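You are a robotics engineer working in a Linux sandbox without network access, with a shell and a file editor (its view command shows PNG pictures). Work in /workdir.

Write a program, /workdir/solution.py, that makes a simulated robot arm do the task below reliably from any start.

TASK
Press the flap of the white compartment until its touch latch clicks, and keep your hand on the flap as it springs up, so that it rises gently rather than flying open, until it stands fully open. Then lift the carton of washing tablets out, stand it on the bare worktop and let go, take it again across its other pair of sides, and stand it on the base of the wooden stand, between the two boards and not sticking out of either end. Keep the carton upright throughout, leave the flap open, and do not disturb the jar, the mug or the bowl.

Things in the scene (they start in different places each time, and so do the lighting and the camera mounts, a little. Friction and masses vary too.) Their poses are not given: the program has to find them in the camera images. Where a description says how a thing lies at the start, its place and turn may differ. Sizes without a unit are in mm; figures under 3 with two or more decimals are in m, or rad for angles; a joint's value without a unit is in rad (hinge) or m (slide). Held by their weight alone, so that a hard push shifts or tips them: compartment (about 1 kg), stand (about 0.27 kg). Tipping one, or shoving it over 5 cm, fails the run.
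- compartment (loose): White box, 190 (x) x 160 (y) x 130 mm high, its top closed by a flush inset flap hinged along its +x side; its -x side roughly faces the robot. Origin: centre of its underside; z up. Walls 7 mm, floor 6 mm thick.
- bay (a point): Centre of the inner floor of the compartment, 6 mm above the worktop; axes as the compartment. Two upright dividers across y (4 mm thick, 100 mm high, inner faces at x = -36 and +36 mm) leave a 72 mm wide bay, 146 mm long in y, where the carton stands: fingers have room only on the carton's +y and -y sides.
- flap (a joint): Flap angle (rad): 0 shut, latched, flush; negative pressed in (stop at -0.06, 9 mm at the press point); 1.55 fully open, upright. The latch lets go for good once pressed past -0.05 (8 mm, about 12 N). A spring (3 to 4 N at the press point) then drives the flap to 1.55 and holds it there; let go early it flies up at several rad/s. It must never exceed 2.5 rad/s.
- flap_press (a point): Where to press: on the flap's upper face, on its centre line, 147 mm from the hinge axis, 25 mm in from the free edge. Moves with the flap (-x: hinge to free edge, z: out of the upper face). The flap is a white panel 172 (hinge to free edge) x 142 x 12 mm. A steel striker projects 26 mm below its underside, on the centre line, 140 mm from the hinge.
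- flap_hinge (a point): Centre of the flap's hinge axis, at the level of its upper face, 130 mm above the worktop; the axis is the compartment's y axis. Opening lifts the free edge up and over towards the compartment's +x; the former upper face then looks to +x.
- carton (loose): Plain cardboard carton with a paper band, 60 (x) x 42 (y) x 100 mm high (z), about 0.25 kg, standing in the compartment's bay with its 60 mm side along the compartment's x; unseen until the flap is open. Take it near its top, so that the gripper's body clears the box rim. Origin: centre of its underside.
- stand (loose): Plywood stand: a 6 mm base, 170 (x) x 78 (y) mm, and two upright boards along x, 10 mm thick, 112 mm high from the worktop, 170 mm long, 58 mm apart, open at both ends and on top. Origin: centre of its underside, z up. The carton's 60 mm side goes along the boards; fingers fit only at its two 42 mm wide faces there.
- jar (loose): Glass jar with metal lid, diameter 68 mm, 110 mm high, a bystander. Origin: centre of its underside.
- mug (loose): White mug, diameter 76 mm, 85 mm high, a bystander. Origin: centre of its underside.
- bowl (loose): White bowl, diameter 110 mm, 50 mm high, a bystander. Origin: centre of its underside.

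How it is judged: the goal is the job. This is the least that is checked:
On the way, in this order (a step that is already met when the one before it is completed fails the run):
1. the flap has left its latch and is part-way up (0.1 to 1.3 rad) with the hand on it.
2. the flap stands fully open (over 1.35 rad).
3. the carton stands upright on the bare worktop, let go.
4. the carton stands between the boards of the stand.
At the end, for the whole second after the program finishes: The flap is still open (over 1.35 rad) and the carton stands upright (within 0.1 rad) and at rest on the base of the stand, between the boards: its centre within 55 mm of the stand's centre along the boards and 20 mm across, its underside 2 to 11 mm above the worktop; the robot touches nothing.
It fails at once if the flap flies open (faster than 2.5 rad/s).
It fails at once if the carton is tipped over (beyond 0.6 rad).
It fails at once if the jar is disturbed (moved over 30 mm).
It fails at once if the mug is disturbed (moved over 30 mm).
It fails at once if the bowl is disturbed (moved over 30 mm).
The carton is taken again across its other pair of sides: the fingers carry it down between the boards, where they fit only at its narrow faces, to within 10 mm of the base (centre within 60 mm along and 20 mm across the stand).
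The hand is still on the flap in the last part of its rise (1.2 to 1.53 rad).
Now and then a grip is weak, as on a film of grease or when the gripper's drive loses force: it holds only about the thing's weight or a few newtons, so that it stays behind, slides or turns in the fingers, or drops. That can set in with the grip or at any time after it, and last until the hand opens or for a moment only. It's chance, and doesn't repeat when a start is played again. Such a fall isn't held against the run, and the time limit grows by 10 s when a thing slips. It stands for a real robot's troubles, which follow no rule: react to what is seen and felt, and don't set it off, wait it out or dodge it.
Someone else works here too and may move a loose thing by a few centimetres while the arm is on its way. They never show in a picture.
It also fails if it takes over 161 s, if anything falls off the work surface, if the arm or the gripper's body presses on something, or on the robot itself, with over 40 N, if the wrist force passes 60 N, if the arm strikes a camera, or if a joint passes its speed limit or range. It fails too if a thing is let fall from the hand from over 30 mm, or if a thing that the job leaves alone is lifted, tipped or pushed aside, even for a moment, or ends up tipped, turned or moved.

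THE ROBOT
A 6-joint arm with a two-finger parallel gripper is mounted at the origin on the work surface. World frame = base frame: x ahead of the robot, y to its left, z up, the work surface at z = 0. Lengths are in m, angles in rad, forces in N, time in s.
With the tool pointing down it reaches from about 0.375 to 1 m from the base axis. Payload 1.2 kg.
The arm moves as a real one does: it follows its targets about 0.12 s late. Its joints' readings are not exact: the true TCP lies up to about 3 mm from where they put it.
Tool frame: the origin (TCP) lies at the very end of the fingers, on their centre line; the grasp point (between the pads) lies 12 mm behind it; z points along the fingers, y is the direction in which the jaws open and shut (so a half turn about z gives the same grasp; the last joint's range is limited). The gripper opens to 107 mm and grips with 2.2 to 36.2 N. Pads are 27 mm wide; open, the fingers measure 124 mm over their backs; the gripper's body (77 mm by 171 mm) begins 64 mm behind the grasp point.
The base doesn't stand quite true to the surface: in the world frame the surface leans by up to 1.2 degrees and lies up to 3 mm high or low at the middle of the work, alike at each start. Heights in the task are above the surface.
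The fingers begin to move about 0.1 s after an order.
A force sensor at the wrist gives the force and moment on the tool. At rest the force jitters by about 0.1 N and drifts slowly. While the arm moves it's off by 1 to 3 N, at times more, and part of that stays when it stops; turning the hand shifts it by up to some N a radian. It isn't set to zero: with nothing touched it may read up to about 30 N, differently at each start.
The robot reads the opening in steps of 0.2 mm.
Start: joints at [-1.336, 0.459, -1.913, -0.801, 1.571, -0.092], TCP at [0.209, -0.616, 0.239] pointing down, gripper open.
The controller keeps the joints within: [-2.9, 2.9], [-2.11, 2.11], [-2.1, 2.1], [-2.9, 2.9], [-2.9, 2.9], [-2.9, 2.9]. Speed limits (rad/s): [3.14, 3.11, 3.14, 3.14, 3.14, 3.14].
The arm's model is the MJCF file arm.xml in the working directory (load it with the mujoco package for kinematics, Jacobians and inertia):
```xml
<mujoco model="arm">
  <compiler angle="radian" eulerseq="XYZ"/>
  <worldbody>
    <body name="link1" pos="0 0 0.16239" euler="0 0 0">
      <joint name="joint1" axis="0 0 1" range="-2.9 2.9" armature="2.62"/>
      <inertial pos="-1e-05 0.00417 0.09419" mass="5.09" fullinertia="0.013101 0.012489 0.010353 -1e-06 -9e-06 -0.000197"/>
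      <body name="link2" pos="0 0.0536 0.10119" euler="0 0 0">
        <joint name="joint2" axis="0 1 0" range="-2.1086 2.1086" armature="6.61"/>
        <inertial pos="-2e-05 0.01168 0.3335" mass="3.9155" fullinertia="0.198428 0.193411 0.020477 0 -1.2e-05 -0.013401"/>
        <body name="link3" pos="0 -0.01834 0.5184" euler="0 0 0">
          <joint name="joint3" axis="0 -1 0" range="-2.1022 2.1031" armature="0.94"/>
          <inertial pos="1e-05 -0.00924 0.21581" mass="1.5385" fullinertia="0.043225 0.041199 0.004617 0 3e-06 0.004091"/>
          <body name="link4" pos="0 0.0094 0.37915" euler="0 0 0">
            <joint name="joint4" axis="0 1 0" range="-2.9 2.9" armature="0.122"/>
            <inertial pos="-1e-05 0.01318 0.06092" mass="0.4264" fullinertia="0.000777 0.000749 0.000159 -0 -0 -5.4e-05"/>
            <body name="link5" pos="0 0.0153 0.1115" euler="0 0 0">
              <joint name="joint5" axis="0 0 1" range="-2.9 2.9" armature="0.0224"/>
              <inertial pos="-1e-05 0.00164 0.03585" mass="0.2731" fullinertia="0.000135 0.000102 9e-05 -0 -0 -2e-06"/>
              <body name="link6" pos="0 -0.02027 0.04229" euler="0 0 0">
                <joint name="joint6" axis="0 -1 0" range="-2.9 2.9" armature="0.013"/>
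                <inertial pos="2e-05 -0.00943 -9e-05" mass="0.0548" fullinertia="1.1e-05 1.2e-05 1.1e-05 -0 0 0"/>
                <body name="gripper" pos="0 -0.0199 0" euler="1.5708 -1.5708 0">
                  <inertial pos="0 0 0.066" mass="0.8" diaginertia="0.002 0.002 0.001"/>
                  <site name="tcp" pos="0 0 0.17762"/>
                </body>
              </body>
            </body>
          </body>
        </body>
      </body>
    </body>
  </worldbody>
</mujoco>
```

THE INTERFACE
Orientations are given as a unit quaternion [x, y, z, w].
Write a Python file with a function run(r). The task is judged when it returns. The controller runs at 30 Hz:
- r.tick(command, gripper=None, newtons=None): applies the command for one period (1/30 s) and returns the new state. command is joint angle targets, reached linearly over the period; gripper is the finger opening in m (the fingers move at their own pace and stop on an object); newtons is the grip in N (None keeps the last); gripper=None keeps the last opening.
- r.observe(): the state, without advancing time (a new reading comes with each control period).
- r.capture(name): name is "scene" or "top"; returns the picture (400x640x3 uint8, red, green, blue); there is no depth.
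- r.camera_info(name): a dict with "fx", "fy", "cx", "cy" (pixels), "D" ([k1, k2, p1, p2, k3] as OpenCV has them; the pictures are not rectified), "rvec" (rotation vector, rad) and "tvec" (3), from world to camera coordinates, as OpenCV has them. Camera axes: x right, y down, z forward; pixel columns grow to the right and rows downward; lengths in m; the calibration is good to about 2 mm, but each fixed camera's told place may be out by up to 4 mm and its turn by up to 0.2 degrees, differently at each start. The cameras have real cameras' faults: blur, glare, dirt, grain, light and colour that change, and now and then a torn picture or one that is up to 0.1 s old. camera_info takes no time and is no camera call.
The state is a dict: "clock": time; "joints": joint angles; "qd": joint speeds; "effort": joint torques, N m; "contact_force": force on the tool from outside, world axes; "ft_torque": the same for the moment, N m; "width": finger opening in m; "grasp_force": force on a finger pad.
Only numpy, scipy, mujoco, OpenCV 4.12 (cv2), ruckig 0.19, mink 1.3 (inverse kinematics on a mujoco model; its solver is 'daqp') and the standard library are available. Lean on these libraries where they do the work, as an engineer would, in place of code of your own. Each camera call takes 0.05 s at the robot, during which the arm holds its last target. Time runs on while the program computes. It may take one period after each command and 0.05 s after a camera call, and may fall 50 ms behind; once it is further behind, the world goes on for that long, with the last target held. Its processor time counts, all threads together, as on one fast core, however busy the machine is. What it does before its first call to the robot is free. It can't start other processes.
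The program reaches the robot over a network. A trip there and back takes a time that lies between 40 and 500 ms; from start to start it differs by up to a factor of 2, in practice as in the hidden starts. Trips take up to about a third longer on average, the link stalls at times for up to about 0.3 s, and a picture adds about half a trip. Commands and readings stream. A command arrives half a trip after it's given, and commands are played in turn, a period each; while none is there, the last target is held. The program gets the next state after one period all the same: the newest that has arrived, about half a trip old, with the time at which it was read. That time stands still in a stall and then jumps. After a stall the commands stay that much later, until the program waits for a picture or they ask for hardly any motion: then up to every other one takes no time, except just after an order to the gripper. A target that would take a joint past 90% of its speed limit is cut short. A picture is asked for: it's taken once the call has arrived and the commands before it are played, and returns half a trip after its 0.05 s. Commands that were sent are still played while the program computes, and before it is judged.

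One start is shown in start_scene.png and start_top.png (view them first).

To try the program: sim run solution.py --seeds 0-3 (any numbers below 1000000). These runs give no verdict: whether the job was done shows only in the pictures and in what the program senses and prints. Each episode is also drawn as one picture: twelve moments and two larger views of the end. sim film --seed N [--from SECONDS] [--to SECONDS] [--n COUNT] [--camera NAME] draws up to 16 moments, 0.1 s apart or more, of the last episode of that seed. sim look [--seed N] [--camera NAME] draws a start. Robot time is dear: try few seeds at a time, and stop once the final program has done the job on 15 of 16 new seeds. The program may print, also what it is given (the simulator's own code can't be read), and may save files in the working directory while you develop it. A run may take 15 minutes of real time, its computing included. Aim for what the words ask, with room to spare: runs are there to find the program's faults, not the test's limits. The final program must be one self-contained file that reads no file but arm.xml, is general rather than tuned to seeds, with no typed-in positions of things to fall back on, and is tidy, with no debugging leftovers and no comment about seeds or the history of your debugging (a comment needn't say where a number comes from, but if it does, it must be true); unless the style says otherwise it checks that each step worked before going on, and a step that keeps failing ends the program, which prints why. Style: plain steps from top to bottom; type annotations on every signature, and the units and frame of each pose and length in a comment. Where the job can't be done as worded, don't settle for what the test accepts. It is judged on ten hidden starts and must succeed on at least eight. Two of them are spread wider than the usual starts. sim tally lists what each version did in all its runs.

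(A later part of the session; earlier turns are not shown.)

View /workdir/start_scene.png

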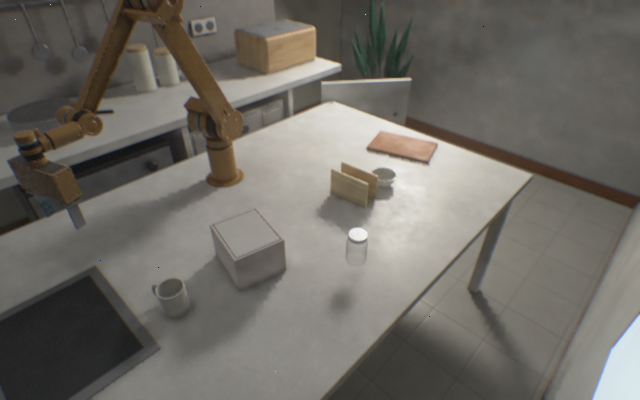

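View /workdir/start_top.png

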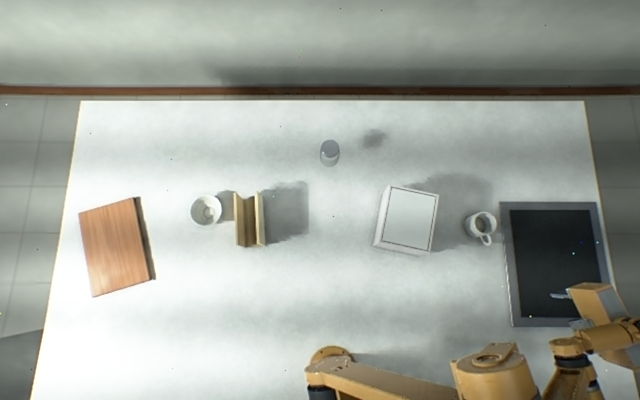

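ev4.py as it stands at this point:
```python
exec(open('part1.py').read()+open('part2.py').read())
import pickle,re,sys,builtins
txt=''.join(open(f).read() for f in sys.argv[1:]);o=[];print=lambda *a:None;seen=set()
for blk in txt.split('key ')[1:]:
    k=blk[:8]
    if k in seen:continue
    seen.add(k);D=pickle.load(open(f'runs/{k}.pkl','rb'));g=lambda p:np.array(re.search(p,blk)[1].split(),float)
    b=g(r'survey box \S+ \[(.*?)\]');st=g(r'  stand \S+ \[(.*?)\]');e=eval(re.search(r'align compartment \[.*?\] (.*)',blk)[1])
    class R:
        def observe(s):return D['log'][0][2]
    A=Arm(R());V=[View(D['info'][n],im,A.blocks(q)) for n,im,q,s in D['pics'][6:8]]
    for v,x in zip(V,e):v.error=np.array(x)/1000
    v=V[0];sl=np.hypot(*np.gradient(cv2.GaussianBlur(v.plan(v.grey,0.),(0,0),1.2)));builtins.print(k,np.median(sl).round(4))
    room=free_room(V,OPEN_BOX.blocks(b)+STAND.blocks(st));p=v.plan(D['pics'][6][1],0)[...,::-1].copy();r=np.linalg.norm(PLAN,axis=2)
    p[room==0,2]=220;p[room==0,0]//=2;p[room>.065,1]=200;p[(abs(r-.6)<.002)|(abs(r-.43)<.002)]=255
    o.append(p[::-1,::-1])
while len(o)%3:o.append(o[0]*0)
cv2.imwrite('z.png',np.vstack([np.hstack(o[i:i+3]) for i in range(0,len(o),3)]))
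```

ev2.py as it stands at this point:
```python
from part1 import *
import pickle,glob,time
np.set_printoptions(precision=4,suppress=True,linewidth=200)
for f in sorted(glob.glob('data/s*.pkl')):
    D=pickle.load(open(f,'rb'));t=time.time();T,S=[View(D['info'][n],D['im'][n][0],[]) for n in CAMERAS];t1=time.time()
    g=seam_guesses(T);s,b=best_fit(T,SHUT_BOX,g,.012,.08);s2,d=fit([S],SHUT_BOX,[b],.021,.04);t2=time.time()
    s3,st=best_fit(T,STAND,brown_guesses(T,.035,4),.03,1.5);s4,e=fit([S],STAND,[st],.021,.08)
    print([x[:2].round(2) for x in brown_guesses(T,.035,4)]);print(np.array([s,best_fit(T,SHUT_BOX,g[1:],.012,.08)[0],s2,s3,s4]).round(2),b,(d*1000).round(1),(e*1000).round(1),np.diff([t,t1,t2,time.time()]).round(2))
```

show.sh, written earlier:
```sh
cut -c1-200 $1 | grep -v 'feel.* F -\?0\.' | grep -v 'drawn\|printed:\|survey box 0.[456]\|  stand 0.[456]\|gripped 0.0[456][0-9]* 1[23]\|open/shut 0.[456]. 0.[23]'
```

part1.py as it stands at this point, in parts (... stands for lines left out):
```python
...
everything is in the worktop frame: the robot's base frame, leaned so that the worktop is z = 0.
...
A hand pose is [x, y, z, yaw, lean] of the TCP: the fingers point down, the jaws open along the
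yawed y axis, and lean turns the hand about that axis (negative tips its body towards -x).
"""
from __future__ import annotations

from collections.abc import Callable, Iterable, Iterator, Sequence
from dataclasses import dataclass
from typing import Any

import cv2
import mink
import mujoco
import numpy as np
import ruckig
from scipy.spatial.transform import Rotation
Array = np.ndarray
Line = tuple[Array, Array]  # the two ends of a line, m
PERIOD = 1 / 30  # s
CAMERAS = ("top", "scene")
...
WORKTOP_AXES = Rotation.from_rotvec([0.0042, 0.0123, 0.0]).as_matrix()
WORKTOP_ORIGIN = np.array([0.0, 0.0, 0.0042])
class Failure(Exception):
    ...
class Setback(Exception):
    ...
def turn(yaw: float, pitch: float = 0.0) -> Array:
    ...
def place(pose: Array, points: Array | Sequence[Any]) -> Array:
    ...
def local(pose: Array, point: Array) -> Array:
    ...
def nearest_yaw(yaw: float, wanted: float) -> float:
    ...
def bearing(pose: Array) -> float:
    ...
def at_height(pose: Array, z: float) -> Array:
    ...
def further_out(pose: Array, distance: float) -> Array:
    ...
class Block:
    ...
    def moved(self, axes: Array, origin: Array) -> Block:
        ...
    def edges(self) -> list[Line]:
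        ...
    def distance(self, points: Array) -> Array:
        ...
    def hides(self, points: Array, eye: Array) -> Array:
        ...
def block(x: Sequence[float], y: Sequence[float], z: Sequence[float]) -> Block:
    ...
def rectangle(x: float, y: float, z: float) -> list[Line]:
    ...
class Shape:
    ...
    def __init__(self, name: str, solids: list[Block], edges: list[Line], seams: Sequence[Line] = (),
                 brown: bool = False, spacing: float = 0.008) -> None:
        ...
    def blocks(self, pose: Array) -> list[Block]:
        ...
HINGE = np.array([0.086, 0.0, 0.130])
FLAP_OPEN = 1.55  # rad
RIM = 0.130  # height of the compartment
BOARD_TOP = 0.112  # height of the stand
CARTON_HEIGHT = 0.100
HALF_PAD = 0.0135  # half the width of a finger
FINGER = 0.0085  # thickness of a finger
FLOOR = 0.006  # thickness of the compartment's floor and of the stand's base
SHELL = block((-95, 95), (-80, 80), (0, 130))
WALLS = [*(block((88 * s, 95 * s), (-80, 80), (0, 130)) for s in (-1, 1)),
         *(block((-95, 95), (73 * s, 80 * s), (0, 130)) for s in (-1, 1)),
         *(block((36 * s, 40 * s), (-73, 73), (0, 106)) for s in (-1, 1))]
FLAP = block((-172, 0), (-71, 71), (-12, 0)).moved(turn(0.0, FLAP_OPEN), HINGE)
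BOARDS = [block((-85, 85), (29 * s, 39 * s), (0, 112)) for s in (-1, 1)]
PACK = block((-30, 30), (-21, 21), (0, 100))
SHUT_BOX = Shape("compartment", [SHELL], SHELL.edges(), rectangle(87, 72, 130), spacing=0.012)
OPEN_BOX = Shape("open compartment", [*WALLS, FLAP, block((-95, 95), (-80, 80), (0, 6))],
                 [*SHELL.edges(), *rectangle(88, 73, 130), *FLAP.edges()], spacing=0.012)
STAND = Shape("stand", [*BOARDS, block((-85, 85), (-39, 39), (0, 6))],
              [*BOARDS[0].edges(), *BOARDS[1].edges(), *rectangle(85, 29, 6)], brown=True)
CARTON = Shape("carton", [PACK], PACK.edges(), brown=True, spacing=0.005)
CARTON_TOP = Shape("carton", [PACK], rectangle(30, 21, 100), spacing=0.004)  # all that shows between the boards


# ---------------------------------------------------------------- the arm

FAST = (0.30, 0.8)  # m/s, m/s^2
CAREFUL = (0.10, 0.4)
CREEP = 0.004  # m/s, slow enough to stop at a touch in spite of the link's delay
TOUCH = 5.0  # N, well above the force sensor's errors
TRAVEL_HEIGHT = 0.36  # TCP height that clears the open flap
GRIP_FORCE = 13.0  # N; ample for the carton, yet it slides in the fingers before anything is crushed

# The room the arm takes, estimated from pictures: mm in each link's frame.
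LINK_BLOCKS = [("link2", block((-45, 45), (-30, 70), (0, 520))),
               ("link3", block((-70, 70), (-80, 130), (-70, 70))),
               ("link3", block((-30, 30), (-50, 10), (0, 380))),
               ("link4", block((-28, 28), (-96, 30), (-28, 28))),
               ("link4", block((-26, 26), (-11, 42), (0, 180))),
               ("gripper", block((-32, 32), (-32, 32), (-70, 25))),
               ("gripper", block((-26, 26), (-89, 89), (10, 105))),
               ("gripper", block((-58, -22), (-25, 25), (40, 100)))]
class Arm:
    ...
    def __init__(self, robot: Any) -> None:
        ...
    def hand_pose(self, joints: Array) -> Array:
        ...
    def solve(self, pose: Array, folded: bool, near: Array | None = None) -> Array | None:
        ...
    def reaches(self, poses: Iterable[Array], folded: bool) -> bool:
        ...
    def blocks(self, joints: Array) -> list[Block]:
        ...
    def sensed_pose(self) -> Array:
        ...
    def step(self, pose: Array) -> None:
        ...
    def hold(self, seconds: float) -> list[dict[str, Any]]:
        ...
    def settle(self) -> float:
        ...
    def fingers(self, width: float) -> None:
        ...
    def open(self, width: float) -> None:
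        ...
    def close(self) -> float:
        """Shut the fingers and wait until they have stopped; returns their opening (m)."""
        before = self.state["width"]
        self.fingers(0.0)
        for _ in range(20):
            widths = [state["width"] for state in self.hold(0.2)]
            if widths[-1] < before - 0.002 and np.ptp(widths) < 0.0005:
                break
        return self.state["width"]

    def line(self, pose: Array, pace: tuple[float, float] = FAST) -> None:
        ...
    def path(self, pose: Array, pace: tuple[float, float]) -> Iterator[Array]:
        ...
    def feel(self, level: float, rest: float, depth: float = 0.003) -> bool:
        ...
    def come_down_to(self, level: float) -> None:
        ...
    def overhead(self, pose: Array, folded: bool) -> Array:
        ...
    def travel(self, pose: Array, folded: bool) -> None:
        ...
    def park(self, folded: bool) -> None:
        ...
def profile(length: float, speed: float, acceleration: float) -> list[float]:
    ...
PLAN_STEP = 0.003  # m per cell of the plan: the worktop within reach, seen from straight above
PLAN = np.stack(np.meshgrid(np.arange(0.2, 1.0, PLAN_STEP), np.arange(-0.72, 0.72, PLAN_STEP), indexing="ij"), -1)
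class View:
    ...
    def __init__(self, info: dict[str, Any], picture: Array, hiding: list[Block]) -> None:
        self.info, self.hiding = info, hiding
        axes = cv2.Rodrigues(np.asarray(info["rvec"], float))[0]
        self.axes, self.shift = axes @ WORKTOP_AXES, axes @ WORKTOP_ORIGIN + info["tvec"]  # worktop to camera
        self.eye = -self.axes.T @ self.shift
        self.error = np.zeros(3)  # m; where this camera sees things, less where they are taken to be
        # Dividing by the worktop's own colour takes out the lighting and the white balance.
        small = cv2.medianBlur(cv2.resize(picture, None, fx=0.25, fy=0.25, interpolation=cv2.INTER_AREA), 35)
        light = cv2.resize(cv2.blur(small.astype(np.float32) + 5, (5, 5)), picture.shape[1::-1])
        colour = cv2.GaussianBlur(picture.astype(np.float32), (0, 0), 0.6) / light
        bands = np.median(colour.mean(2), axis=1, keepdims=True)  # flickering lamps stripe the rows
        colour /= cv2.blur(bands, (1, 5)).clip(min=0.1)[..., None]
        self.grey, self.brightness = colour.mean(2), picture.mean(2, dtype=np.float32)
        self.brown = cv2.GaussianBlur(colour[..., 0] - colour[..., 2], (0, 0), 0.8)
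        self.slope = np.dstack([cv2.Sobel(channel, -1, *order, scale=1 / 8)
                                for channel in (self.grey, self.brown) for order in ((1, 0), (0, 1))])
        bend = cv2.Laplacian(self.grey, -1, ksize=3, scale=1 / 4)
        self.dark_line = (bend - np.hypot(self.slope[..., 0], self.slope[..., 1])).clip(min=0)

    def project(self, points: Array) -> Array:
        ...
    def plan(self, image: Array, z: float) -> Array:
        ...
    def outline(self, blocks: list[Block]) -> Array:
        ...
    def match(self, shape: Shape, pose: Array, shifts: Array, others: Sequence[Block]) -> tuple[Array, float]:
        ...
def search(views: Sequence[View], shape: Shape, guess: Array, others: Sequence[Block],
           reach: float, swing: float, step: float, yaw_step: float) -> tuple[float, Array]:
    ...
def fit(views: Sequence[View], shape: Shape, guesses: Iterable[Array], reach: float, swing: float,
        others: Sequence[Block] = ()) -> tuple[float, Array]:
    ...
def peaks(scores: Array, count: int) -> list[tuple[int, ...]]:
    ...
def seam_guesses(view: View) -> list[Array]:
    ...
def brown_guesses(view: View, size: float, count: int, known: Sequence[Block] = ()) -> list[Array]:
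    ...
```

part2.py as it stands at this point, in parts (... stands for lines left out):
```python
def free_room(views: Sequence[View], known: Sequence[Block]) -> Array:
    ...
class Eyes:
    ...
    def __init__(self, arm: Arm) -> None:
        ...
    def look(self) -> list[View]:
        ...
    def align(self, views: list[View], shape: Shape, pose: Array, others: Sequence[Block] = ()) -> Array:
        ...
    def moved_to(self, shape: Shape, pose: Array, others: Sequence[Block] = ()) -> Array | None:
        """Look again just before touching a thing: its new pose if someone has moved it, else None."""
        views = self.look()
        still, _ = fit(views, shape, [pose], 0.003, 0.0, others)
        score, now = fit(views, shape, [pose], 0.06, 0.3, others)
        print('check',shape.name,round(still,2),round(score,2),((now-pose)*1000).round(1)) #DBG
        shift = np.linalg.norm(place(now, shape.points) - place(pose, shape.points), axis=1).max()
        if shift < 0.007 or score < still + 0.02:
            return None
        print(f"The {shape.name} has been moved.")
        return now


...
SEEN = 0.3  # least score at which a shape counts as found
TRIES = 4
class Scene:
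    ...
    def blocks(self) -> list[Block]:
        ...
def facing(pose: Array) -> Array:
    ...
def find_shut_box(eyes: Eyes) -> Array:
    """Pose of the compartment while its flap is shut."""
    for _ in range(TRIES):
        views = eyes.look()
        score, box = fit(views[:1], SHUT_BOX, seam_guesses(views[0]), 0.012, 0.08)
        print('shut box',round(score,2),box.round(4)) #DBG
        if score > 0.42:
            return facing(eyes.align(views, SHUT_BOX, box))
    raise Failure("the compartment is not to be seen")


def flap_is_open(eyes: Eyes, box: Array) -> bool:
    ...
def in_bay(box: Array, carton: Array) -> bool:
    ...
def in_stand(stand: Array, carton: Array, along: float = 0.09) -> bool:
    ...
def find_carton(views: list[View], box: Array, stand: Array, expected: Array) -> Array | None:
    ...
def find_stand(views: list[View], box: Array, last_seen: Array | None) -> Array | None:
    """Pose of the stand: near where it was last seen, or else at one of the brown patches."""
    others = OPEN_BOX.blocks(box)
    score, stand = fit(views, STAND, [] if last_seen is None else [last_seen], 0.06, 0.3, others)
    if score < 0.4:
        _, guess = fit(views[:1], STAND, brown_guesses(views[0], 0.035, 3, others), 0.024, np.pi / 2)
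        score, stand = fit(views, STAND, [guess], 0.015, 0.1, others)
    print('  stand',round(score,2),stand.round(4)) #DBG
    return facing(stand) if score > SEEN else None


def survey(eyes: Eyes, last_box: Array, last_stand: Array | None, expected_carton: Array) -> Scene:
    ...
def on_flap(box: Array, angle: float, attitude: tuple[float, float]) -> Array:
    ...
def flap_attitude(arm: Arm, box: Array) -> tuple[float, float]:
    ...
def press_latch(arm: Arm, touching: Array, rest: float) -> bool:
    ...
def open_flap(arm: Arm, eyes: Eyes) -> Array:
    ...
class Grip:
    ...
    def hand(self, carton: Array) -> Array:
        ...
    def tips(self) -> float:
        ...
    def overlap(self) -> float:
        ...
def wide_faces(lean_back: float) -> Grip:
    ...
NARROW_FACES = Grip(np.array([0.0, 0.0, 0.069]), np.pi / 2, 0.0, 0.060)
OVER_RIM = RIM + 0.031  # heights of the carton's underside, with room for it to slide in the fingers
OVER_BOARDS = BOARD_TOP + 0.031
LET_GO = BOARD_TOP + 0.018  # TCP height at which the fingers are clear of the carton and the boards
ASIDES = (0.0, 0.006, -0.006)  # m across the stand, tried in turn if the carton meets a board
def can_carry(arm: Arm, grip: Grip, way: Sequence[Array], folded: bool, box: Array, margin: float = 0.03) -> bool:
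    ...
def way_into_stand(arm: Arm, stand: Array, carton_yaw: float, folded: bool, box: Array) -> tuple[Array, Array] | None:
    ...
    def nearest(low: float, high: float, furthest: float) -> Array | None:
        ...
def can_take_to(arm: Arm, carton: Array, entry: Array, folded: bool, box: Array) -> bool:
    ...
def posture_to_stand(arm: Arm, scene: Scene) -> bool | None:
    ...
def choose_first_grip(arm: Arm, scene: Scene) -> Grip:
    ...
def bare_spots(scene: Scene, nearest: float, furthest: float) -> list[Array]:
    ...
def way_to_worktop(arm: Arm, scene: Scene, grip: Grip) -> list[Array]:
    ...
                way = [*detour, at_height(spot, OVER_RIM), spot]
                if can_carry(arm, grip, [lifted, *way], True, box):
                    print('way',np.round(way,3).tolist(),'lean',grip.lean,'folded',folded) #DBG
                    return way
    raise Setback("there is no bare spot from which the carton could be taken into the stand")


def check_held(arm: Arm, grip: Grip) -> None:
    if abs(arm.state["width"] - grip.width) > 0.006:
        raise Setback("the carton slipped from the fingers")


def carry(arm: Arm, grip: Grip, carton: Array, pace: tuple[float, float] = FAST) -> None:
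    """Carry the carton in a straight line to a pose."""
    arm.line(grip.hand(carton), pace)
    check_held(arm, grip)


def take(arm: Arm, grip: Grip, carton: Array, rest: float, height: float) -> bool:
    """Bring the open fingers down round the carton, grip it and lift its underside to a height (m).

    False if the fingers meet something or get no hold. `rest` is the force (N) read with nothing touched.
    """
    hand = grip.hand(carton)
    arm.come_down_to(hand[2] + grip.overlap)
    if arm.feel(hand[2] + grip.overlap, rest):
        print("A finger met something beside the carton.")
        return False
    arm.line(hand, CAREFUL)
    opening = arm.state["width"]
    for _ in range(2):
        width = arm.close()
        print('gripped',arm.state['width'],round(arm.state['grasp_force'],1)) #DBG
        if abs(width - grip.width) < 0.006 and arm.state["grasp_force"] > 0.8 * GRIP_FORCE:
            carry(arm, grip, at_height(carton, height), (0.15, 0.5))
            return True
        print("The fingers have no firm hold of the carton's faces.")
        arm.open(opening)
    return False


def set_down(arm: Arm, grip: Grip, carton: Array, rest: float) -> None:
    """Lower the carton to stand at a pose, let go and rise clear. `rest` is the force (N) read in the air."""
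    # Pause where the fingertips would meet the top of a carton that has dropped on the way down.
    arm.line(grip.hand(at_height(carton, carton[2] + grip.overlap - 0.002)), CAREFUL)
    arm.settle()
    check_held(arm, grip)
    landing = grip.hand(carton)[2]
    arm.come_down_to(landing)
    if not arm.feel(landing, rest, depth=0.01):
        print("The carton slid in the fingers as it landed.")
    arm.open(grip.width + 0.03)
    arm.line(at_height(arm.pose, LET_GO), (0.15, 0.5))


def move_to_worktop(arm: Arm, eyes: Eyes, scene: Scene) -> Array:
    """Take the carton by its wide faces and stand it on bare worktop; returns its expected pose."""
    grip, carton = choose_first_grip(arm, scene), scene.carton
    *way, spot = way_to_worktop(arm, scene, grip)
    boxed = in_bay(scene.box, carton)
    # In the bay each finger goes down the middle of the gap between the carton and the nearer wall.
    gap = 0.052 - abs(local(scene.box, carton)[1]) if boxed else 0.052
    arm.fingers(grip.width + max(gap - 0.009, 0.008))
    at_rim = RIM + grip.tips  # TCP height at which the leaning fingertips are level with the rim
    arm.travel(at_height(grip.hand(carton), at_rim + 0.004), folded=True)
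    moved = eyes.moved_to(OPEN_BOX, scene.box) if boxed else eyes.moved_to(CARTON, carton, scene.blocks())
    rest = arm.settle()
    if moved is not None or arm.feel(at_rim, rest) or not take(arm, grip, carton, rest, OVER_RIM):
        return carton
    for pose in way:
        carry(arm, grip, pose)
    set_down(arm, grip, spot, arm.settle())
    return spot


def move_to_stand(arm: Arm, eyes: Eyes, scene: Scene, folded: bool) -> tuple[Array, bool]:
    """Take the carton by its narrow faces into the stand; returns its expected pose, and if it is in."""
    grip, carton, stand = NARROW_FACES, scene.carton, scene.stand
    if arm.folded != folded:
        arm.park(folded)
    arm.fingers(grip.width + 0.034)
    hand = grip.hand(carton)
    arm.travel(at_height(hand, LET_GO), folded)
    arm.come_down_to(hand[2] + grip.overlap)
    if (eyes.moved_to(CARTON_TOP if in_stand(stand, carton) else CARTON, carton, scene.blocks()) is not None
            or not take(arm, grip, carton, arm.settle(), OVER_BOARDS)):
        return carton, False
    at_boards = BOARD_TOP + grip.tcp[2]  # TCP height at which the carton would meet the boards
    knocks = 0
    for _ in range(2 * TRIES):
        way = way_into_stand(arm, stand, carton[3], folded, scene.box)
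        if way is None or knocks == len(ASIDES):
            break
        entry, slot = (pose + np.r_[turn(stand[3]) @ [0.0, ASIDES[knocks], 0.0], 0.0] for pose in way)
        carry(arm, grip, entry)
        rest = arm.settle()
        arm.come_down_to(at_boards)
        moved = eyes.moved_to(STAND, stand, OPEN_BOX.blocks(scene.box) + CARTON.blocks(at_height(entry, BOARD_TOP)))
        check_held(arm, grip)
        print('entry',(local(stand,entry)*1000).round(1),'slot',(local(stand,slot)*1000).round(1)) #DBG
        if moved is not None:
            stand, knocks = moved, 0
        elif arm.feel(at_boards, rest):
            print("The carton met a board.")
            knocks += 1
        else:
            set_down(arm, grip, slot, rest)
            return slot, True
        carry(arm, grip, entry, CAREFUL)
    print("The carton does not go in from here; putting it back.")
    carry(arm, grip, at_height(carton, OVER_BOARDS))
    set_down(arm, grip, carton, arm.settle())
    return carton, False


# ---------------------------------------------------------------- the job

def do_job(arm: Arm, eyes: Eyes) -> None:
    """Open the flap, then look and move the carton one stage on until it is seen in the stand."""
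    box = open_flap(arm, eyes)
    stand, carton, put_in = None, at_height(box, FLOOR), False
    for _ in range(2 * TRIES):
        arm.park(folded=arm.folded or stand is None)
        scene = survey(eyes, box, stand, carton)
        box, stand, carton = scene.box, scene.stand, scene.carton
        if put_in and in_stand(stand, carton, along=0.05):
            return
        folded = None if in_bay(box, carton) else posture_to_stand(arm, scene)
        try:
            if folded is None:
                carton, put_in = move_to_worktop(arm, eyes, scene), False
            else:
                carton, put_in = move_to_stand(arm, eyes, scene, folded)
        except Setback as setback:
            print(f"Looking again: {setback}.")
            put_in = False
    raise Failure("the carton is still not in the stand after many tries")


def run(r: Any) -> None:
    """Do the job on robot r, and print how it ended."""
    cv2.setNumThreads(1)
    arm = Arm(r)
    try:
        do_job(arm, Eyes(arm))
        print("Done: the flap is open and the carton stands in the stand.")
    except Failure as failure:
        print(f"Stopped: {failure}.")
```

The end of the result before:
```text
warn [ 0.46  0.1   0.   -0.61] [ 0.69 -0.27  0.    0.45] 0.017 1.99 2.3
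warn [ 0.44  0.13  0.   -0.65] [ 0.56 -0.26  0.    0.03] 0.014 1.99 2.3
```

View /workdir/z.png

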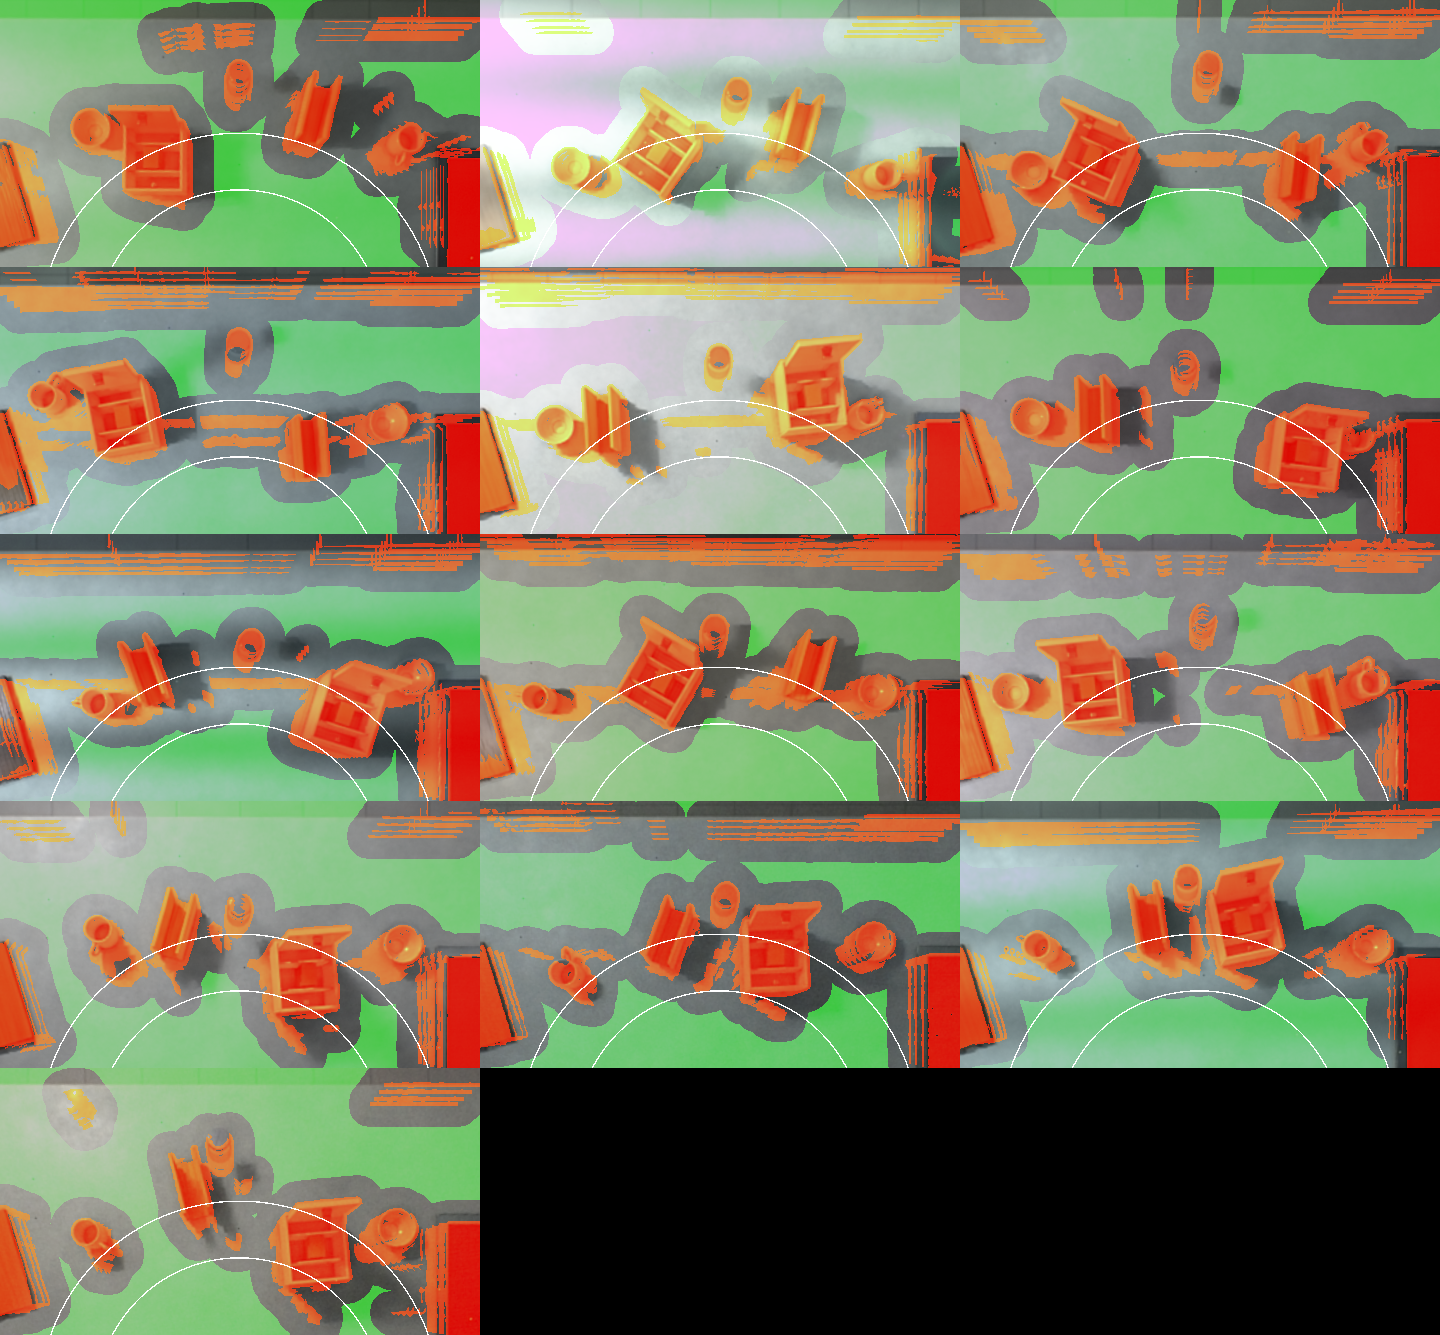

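```bash
cd /workdir; python - <<'E'
s=open('part1.py').read()
a=s.index("        bands = np");b=s.index("        self.grey, self.brightness")
s=s[:a]+'''        # Flickering lamps stripe the picture: take out the change that most of a row has in common.
        steps = np.median(np.diff(np.log(cv2.blur(colour.mean(2), (9, 1)) + 0.05), axis=0), axis=1)
        bands = np.r_[0.0, steps.cumsum()].astype("f4")[:, None]
        colour /= np.exp(bands - cv2.GaussianBlur(bands, (0, 0), 40))[..., None]
'''+s[b:]
open('part1.py','w').write(s)
E
python ev4.py out3.txt out2.txt >/dev/null; cat > ev2.py <<'E'
exec(open('part1.py').read()+open('part2.py').read())
import pickle,glob,builtins
print=lambda *a:None
for f in sorted(glob.glob('runs/*.pkl')):
    D=pickle.load(open(f,'rb'));V=[View(D['info'][n],im,[]) for n,im,q,s in D['pics'][:2]]
    g=seam_guesses(V[0]);r=[fit(V[:1],SHUT_BOX,[x],.012,.08) for x in g];b=max(r,key=lambda a:a[0])[1]
    O=SHUT_BOX.blocks(b);q=[fit(V[:1],STAND,[x],.024,1.57)[0] for x in brown_guesses(V[0],.035,3,O)]
    builtins.print(f[5:13],np.round([x[0] for x in r],2),np.round(q,2))
E
OMP_NUM_THREADS=1 python ev2.py
```

View /workdir/z.png

```text
1be5bc52 [0.68 0.22 0.36] [0.54 0.19 0.27]
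21e1dbd7 [0.71 0.27 0.33] [0.55 0.22 0.3 ]
3b3bdc03 [0.66 0.21 0.28] [0.19 0.27 0.54]
43ed1f8c [0.68 0.27 0.33] [0.49 0.23 0.3 ]
5a2b749c [0.69 0.22 0.27] [0.5  0.19 0.25]
6783d13c [0.68 0.31 0.39] [0.52 0.21 0.14]
6e353efa [0.53 0.24 0.26] [0.51 0.26 0.12]
70684383 [0.69 0.38 0.23] [0.55 0.3  0.18]
8c6a0c06 [0.65 0.16 0.19] [0.49 0.21 0.29]
91b0680b [0.68 0.25 0.23] [0.49 0.21 0.28]
9f6b6cfc [0.66 0.25 0.37] [0.53 0.21 0.29]
9fe09bb4 [0.65 0.22 0.32] [0.52 0.24 0.3 ]
9ffca971 [0.71 0.36 0.32] [0.51 0.19 0.29]
a1e0ec89 [0.67 0.29 0.25] [0.58 0.23 0.32]
aa06e600 [0.63 0.39 0.19] [0.52 0.36 0.17]
af6a1acc [0.67 0.35 0.29] [0.58 0.23 0.35]
b5348b29 [0.59 0.2  0.28] [0.59 0.19 0.3 ]
caeb01bc [0.68 0.21 0.17] [0.53 0.19 0.27]
cd3959d9 [0.71 0.3  0.33] [0.59 0.24 0.32]
d6327a15 [0.69 0.35 0.24] [0.54 0.28 0.19]
df75784d [0.68 0.22 0.41] [0.54 0.22 0.32]
efb20d9f [0.7  0.38 0.19] [0.52 0.19 0.32]
```

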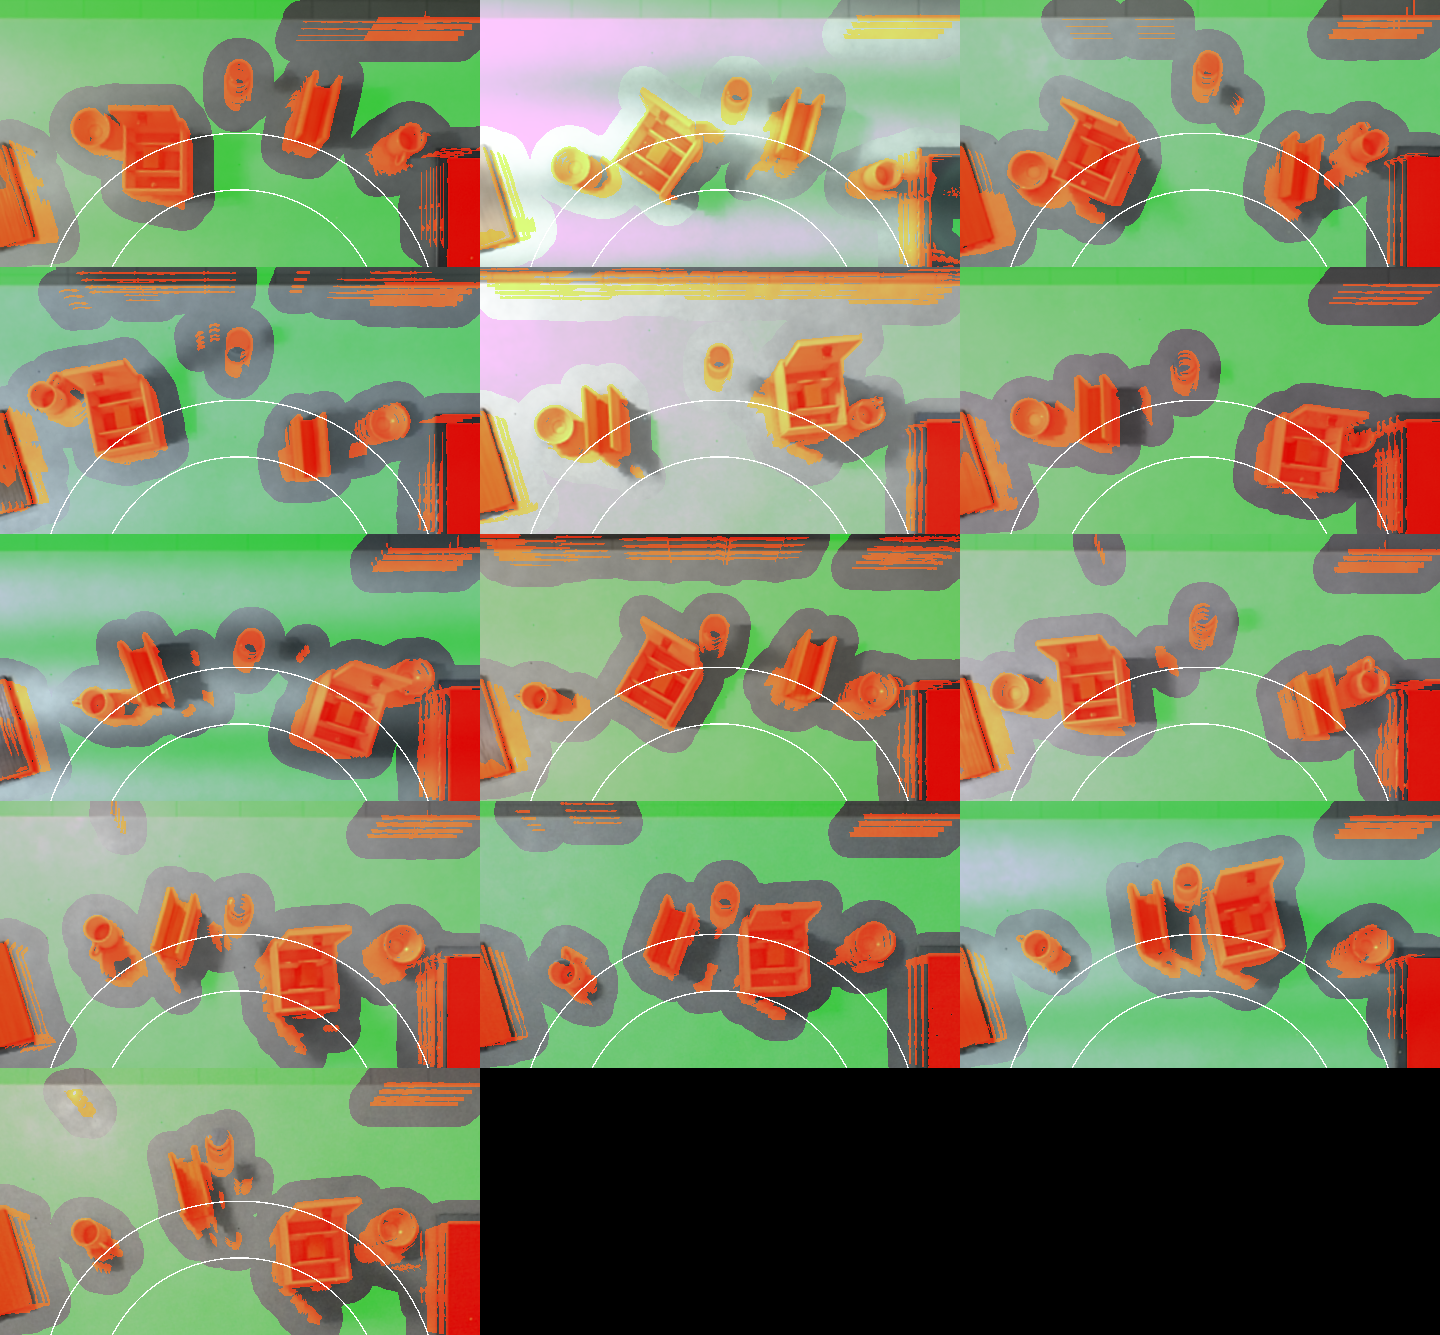

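```bash
cd /workdir; python - <<'E'
s=open('part1.py').read()
s=s.replace('''            widths = [state["width"] for state in self.hold(0.2)]''','''            widths = [state["width"] for state in (self.state, *self.hold(0.2))]''')
open('part1.py','w').write(s)
s=open('part2.py').read()
s=s.replace("0.035, 3, others","0.035, 5, others").replace("return facing(stand) if score > SEEN else None","return facing(stand) if score > 0.35 else None").replace("if score > 0.42:\n            return facing(eyes","if score > 0.45:\n            return facing(eyes")
s=s.replace("score < still + 0.02:","score < max(still + 0.02, SEEN):")
s=s.replace('''        print(f"The {shape.name} has been moved.")\n''','''        print(f"The {shape.name} has been moved.")\n''')
a=s.index("def check_held")
s=s[:a]+'''def check_held(arm: Arm, grip: Grip) -> None:
    """The fingers shut further as soon as the carton has left them."""
    if abs(arm.state["width"] - grip.width) > 0.006:
        raise Setback("the carton slipped from the fingers")


def carry(arm: Arm, grip: Grip, carton: Array, pace: tuple[float, float] = FAST) -> None:
    """Carry the carton in a straight line to a pose."""
    arm.line(grip.hand(carton), pace)
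    check_held(arm, grip)


def take(arm: Arm, grip: Grip, carton: Array, height: float, rest: float) -> None:
    """Bring the open fingers down round the carton, grip it and lift its underside to a height (m).

    `rest` is the upward force (N) read with nothing touched.
    """
    hand, opening = grip.hand(carton), arm.state["width"]
    arm.come_down_to(hand[2] + grip.overlap)
    if arm.feel(hand[2] + grip.overlap, rest):
        raise Setback("a finger met something at the carton's top")
    arm.line(hand, CAREFUL)
    for _ in range(2):
        if abs(arm.close() - grip.width) < 0.006 and arm.state["grasp_force"] > 0.8 * GRIP_FORCE:
            carry(arm, grip, at_height(carton, height), LIFT)
            return
        print("The fingers have no firm hold.")
        arm.open(opening)
    raise Setback("the carton could not be gripped")


def set_down(arm: Arm, grip: Grip, carton: Array, rest: float) -> None:
    """Lower the carton to stand at a pose, let go and rise clear. `rest` is the force (N) read in the air."""
    # Pause where the fingertips would meet the top of a carton that has dropped on the way down.
    arm.line(grip.hand(at_height(carton, carton[2] + grip.overlap - 0.002)), CAREFUL)
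    arm.settle()
    check_held(arm, grip)
    landing = grip.hand(carton)[2]
    arm.come_down_to(landing)
    if not arm.feel(landing, rest, depth=0.01):
        print("The carton slid in the fingers as it landed.")
    arm.open(grip.width + 0.03)
    arm.line(at_height(arm.pose, LET_GO), LIFT)


def move_to_worktop(arm: Arm, eyes: Eyes, scene: Scene) -> Array:
    """Take the carton by its wide faces and stand it on bare worktop; returns its pose there."""
    grip, carton = choose_first_grip(arm, scene), scene.carton
    *way, spot = way_to_worktop(arm, scene, grip)
    boxed = in_bay(scene.box, carton)
    # In the bay each finger goes down the middle of the gap (m) between the carton and the nearer wall.
    gap = 0.052 - abs(local(scene.box, carton)[1]) if boxed else 0.052
    arm.fingers(grip.width + max(gap - FINGER, 0.008))
    at_rim = RIM + grip.tips  # TCP height at which the fingertips are level with the rim
    arm.travel(at_height(grip.hand(carton), at_rim + 0.004), folded=True)
    moved = eyes.moved_to(OPEN_BOX, scene.box) if boxed else eyes.moved_to(CARTON, carton, scene.blocks())
    rest = arm.settle()
    if moved is not None or arm.feel(at_rim, rest):
        raise Setback("the way down to the carton is not as it was seen")
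    take(arm, grip, carton, OVER_RIM, rest)
    for pose in way:
        carry(arm, grip, pose)
    set_down(arm, grip, spot, arm.settle())
    return spot


def move_to_stand(arm: Arm, eyes: Eyes, scene: Scene, folded: bool) -> Array:
    """Take the carton by its narrow faces and stand it between the boards; returns its pose there."""
    grip, carton, stand = NARROW_FACES, scene.carton, scene.stand
    if arm.folded != folded:
        arm.park(folded)
    arm.fingers(grip.width + 0.034)
    arm.travel(at_height(grip.hand(carton), LET_GO), folded)
    arm.come_down_to(carton[2] + CARTON_HEIGHT)
    if eyes.moved_to(CARTON_TOP if in_stand(stand, carton) else CARTON, carton, scene.blocks()) is not None:
        raise Setback("the carton is not where it was seen")
    take(arm, grip, carton, OVER_BOARDS, arm.settle())

    at_boards = BOARD_TOP + grip.tcp[2]  # TCP height at which the carton would meet the boards
    knocks = 0
    for _ in range(2 * TRIES):
        way = way_into_stand(arm, stand, carton[3], folded, scene.box)
        if way is None or knocks == len(ASIDES):
            break
        entry, slot = (pose + np.r_[turn(stand[3]) @ [0.0, ASIDES[knocks], 0.0], 0.0] for pose in way)
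        carry(arm, grip, entry)
        rest = arm.settle()
        arm.come_down_to(at_boards)
        moved = eyes.moved_to(STAND, stand, OPEN_BOX.blocks(scene.box) + CARTON.blocks(at_height(entry, BOARD_TOP)))
        check_held(arm, grip)
        print('entry',(local(stand,entry)*1000).round(1),'slot',(local(stand,slot)*1000).round(1)) #DBG
        if moved is not None:
            stand, knocks = moved, 0
        elif arm.feel(at_boards, rest):
            print("The carton met a board.")
            knocks += 1
        else:
            set_down(arm, grip, slot, rest)
            return slot
        carry(arm, grip, entry, CAREFUL)

    carry(arm, grip, at_height(carton, OVER_BOARDS))
    set_down(arm, grip, carton, arm.settle())
    raise Setback("the carton did not go in and has been put back")


# ---------------------------------------------------------------- the job

def attempt(arm: Arm, eyes: Eyes, scene: Scene, move: Callable[[], Array]) -> tuple[bool, Scene]:
    """Try a move of the carton, then park and look: whether it went without a setback, and what is seen."""
    try:
        went_well, expected = True, move()
    except Setback as setback:
        print(f"Looking again: {setback}.")
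        went_well, expected = False, scene.carton
    arm.park(arm.folded)
    return went_well, survey(eyes, scene.box, scene.stand, expected)


def stand_on_worktop(arm: Arm, eyes: Eyes, scene: Scene) -> tuple[Scene, bool]:
    """Get the carton to a place from which it can go into the stand: the scene, and whether to fold the wrist."""
    tries = 0
    while in_bay(scene.box, scene.carton) or (folded := posture_to_stand(arm, scene)) is None:
        if tries == TRIES or in_stand(scene.stand, scene.carton):
            raise Failure("the carton could not be brought to a place from which it can go into the stand")
        _, scene = attempt(arm, eyes, scene, partial(move_to_worktop, arm, eyes, scene))
        tries += 1
    return scene, folded


def do_job(arm: Arm, eyes: Eyes) -> None:
    """The steps in order; each ends with a look at whether it worked."""
    # 1. Open the flap.
    box = open_flap(arm, eyes)

    # 2. Find the carton and the stand.
    arm.park(folded=True)
    scene = survey(eyes, box, None, at_height(box, FLOOR))

    for _ in range(TRIES):
        # 3. Lift the carton out, stand it on the worktop and let go (skipped if it already stands there).
        scene, folded = stand_on_worktop(arm, eyes, scene)

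        # 4. Take it across its other sides and stand it between the boards.
        went_well, scene = attempt(arm, eyes, scene, partial(move_to_stand, arm, eyes, scene, folded))
        if went_well and in_stand(scene.stand, scene.carton, along=0.05):
            return
    raise Failure("the carton could not be stood in the stand")


def run(r: Any) -> None:
    """Do the job on robot r, and print how it ended."""
    cv2.setNumThreads(1)
    arm = Arm(r)
    try:
        do_job(arm, Eyes(arm))
        print("Done: the flap is open and the carton stands in the stand.")
    except Failure as failure:
        print(f"Stopped: {failure}.")
'''
open('part2.py','w').write(s)
s=open('part1.py').read()
s=s.replace("from typing import Any","from functools import partial\nfrom typing import Any").replace("CAREFUL = (0.10, 0.4)","LIFT = (0.15, 0.5)\nCAREFUL = (0.10, 0.4)")
open('part1.py','w').write(s)
E
cat > inj.py <<'E'

_sd=set_down;_n=[0]
def set_down(arm,grip,carton,rest):
    _n[0]+=1;_sd(arm,grip,carton,rest)
    if _n[0]<=2: raise Setback('INJECTED loss')
E
cat part1.py part2.py inj.py wrap.py > dev.py; time sim run dev.py --seeds 20,5 > out4.txt; sh show.sh out4.txt
```

```text
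seed 20: ran (142.29 s, 3.53 s of it while the program computed)
  peaks (forces smoothed over 0.04 s; joint_speed as a share of its limit): {'wrist_N': 25.13, 'joint_speed': 0.63}; upsets: ['stand was moved 26 mm at 70.8 s']
    key 70684383
    [0.0] shut box 0.69 [ 0.4485 -0.2895  0.     -0.302 ]
    [0.0] align compartment [0.69 0.46] [[-1.0, -0.5, 0.0], [2.0, 1.0, 0.0]]
    [7.6] check compartment 0.55 0.55 [-0.5  0.   0.   0. ]
    [14.8] pressed 24.4 10.7
    [27.3]   carton 0.54 0.28 [ 0.4475 -0.283   0.006  -0.3298] -exp [-3.7  5.1  0. ] in stand [-302.2 -480.7    6. ]
    [27.3] way [[0.308, 0.36, 0.161, 0.34], [0.308, 0.36, 0.0, 0.34]] lean -0.48 folded True
    [32.2] check open compartment 0.57 0.57 [-1.   1.   0.  -8.8]
    [53.2] feel 75.0 at -0.4 F 22.2
    [55.4] Looking again: INJECTED loss.
    [59.4]   carton 0.24 0.28 [ 0.43   -0.3055  0.006  -0.2742] -exp [ -9.3 -27.    0. ] in stand [-326.2 -496.1    6. ]
    [59.4]   carton 0.57 0.42 [0.309  0.3565 0.     0.3305] -exp [-338.1  560.2   -6. ] in stand [-219.4  168.4    0. ]
    [59.4] align carton [0.53 0.63] [[-2.5, -0.2, 0.0], [5.0, 0.3, 0.0]]
    [59.4] refined 0.57 [ 0.9 -3.5  0. ]
    [65.9] check carton 0.63 0.63 [-1.5 -1.5  0.  55.6]
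    [76.3] check stand 0.35 0.54 [-20.   18.    0.   88.2]
    [76.3] The stand has been moved.
    [76.3] entry [  0.   0. 143.] slot [0. 0. 6.]
    [81.1] check stand 0.54 0.54 [ -1.   -2.    0.  -88.2]
    [81.1] entry [  0.   0. 143.] slot [0. 0. 6.]
    [90.6] feel 75.0 at -0.4 F 16.7
    [92.6] Looking again: INJECTED loss.
    [96.4]   carton 0.03 0.42 [0.322  0.3667 0.     0.6916] -exp [15.1  6.1  0. ] in stand [-186.4  152.8    0. ]
    [96.4]   carton 0.2 0.28 [ 0.428  -0.3065  0.006  -0.0798] -exp [-121.7 -661.5    6. ] in stand [-317.6 -515.9    6. ]
    [96.4]   carton 0.26 0.42 [0.482 0.303 0.    0.267] -exp [ 142.6 -109.6    0. ] in stand [-57.9  38.2   0. ]
    [96.4]   carton 0.62 0.45 [0.5496 0.2876 0.006  0.4333] -exp [ 200.5 -147.8    6. ] in stand [0.3 0.5 6. ]
    [102.7] check carton 0.52 0.56 [52.  25.   0.  55.6]
    [102.7] The carton has been moved.
    [102.7] Looking again: the carton is not where it was seen.
    [108.0]   carton 0.61 0.35 [0.5496 0.2876 0.006  0.4333] -exp [0. 0. 0.] in stand [0.8 0.3 6. ]
    [114.2] check carton 0.53 0.54 [ 51.   24.    0.  -27.8]
    [123.6] check stand 0.54 0.54 [ 0.5 -5.   0.  29.4]
    [123.6] entry [  0.   0. 143.] slot [0. 0. 6.]
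    [133.1] feel 75.0 at -0.2 F 16.9
    [139.0]   carton 0.62 0.35 [0.5495 0.2875 0.006  0.3124] -exp [0.6 0.3 0. ] in stand [0.2 0.5 6. ]
    [139.0] Done: the flap is open and the carton stands in the stand.
seed 5: ran (163.67 s, 4.49 s of it while the program computed)
  peaks (forces smoothed over 0.04 s; joint_speed as a share of its limit): {'wrist_N': 27.51, 'joint_speed': 0.63}
    key 5a2b749c
    [0.0] shut box 0.69 [ 0.487  -0.3075  0.     -0.3445]
    [0.0] align compartment [0.69 0.51] [[-0.8, 0.8, 0.0], [1.7, -1.7, 0.0]]
    [7.9] check compartment 0.59 0.59 [-0.5  0.   0.   8.8]
    [15.8] pressed 26.4 11.0
    [28.9]   carton 0.49 0.28 [ 0.4938 -0.3058  0.006  -0.3445] -exp [4.8 4.4 0. ] in stand [  26.6 -530.9    6. ]
    [28.9] way [[0.488, 0.072, 0.161, -0.33], [0.488, 0.072, 0.0, -0.33]] lean -0.48 folded True
    [33.9] check open compartment 0.57 0.57 [0. 1. 0. 0.]
    [45.4] Looking again: the carton slipped from the fingers.
    [47.8]   carton 0.53 0.28 [ 0.4863 -0.3028  0.006  -0.3723] -exp [-8.1  0.3  0. ] in stand [  14.4 -530.9    6. ]
    [47.8] way [[0.488, 0.072, 0.161, -0.321], [0.488, 0.072, 0.0, -0.321]] lean -0.48 folded True
    [52.6] check open compartment 0.57 0.57 [0.  0.5 0.  0. ]
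    [73.4] feel 75.0 at -0.4 F 25.3
    [75.6] Looking again: INJECTED loss.
    [79.1]   carton 0.23 0.28 [ 0.5153 -0.2703  0.006  -0.4   ] -exp [15.2 40.8  0. ] in stand [  40.2 -490.     6. ]
    [79.1]   carton 0.57 0.42 [ 0.4895  0.0685  0.     -0.2997] -exp [-132.1  347.1   -6. ] in stand [ -97.3 -179.2    0. ]
    [79.1] align carton [0.54 0.61] [[0.8, 1.0, 0.0], [-1.7, -2.0, 0.0]]
    [79.1] refined 0.56 [-0.5 -0.2  0. ]
    [85.7] check carton 0.59 0.59 [  0.5   0.    0.  -27.8]
    [96.5] check stand 0.52 0.52 [ 0.  -0.5  0.   0. ]
    [96.5] entry [-50.   0. 143.] slot [0. 0. 6.]
    [107.3] feel 75.0 at -0.3 F 16.7
    [109.7] Looking again: INJECTED loss.
    [113.4]   carton 0.09 0.42 [ 0.5233  0.1093  0.     -0.1886] -exp [21.4 45.9  0. ] in stand [ -83.1 -127.9    0. ]
    [113.4]   carton 0.23 0.28 [ 0.5128 -0.2728  0.006  -0.5199] -exp [ 114. -325.    6.] in stand [  27.4 -493.9    6. ]
    [113.4]   carton 0.27 0.42 [0.5445 0.705  0.     0.3803] -exp [-118.2  625.4    0. ] in stand [-250.8  444.1    0. ]
    [113.4]   carton 0.58 0.45 [ 0.641   0.2042  0.006  -0.3484] -exp [109.3 168.9   6. ] in stand [-1.3 -0.8  6. ]
    [122.5] check carton 0.38 0.41 [-18.   63.    0.   55.6]
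    [122.5] The carton has been moved.
    [122.5] Looking again: the carton is not where it was seen.
    [127.8]   carton 0.58 0.35 [ 0.641   0.2042  0.006  -0.3484] -exp [0. 0. 0.] in stand [-1.8 -1.   6. ]
    [134.2] check carton 0.47 0.19 [-36.  63.   0. 250.]
    [144.0] check stand 0.49 0.49 [-1.   0.5  0.  29.4]
    [144.0] entry [  0.   0. 143.] slot [0. 0. 6.]
    [154.3] feel 75.0 at -0.3 F 17.8
    [159.9]   carton 0.59 0.35 [ 0.6425  0.2045  0.006  -0.3582] -exp [-0.5 -0.2  0. ] in stand [-0.8 -0.8  6. ]
    [159.9] Done: the flap is open and the carton stands in the stand.
2 run

real	3m18.413s
user	0m0.044s
sys	0m0.013s
```

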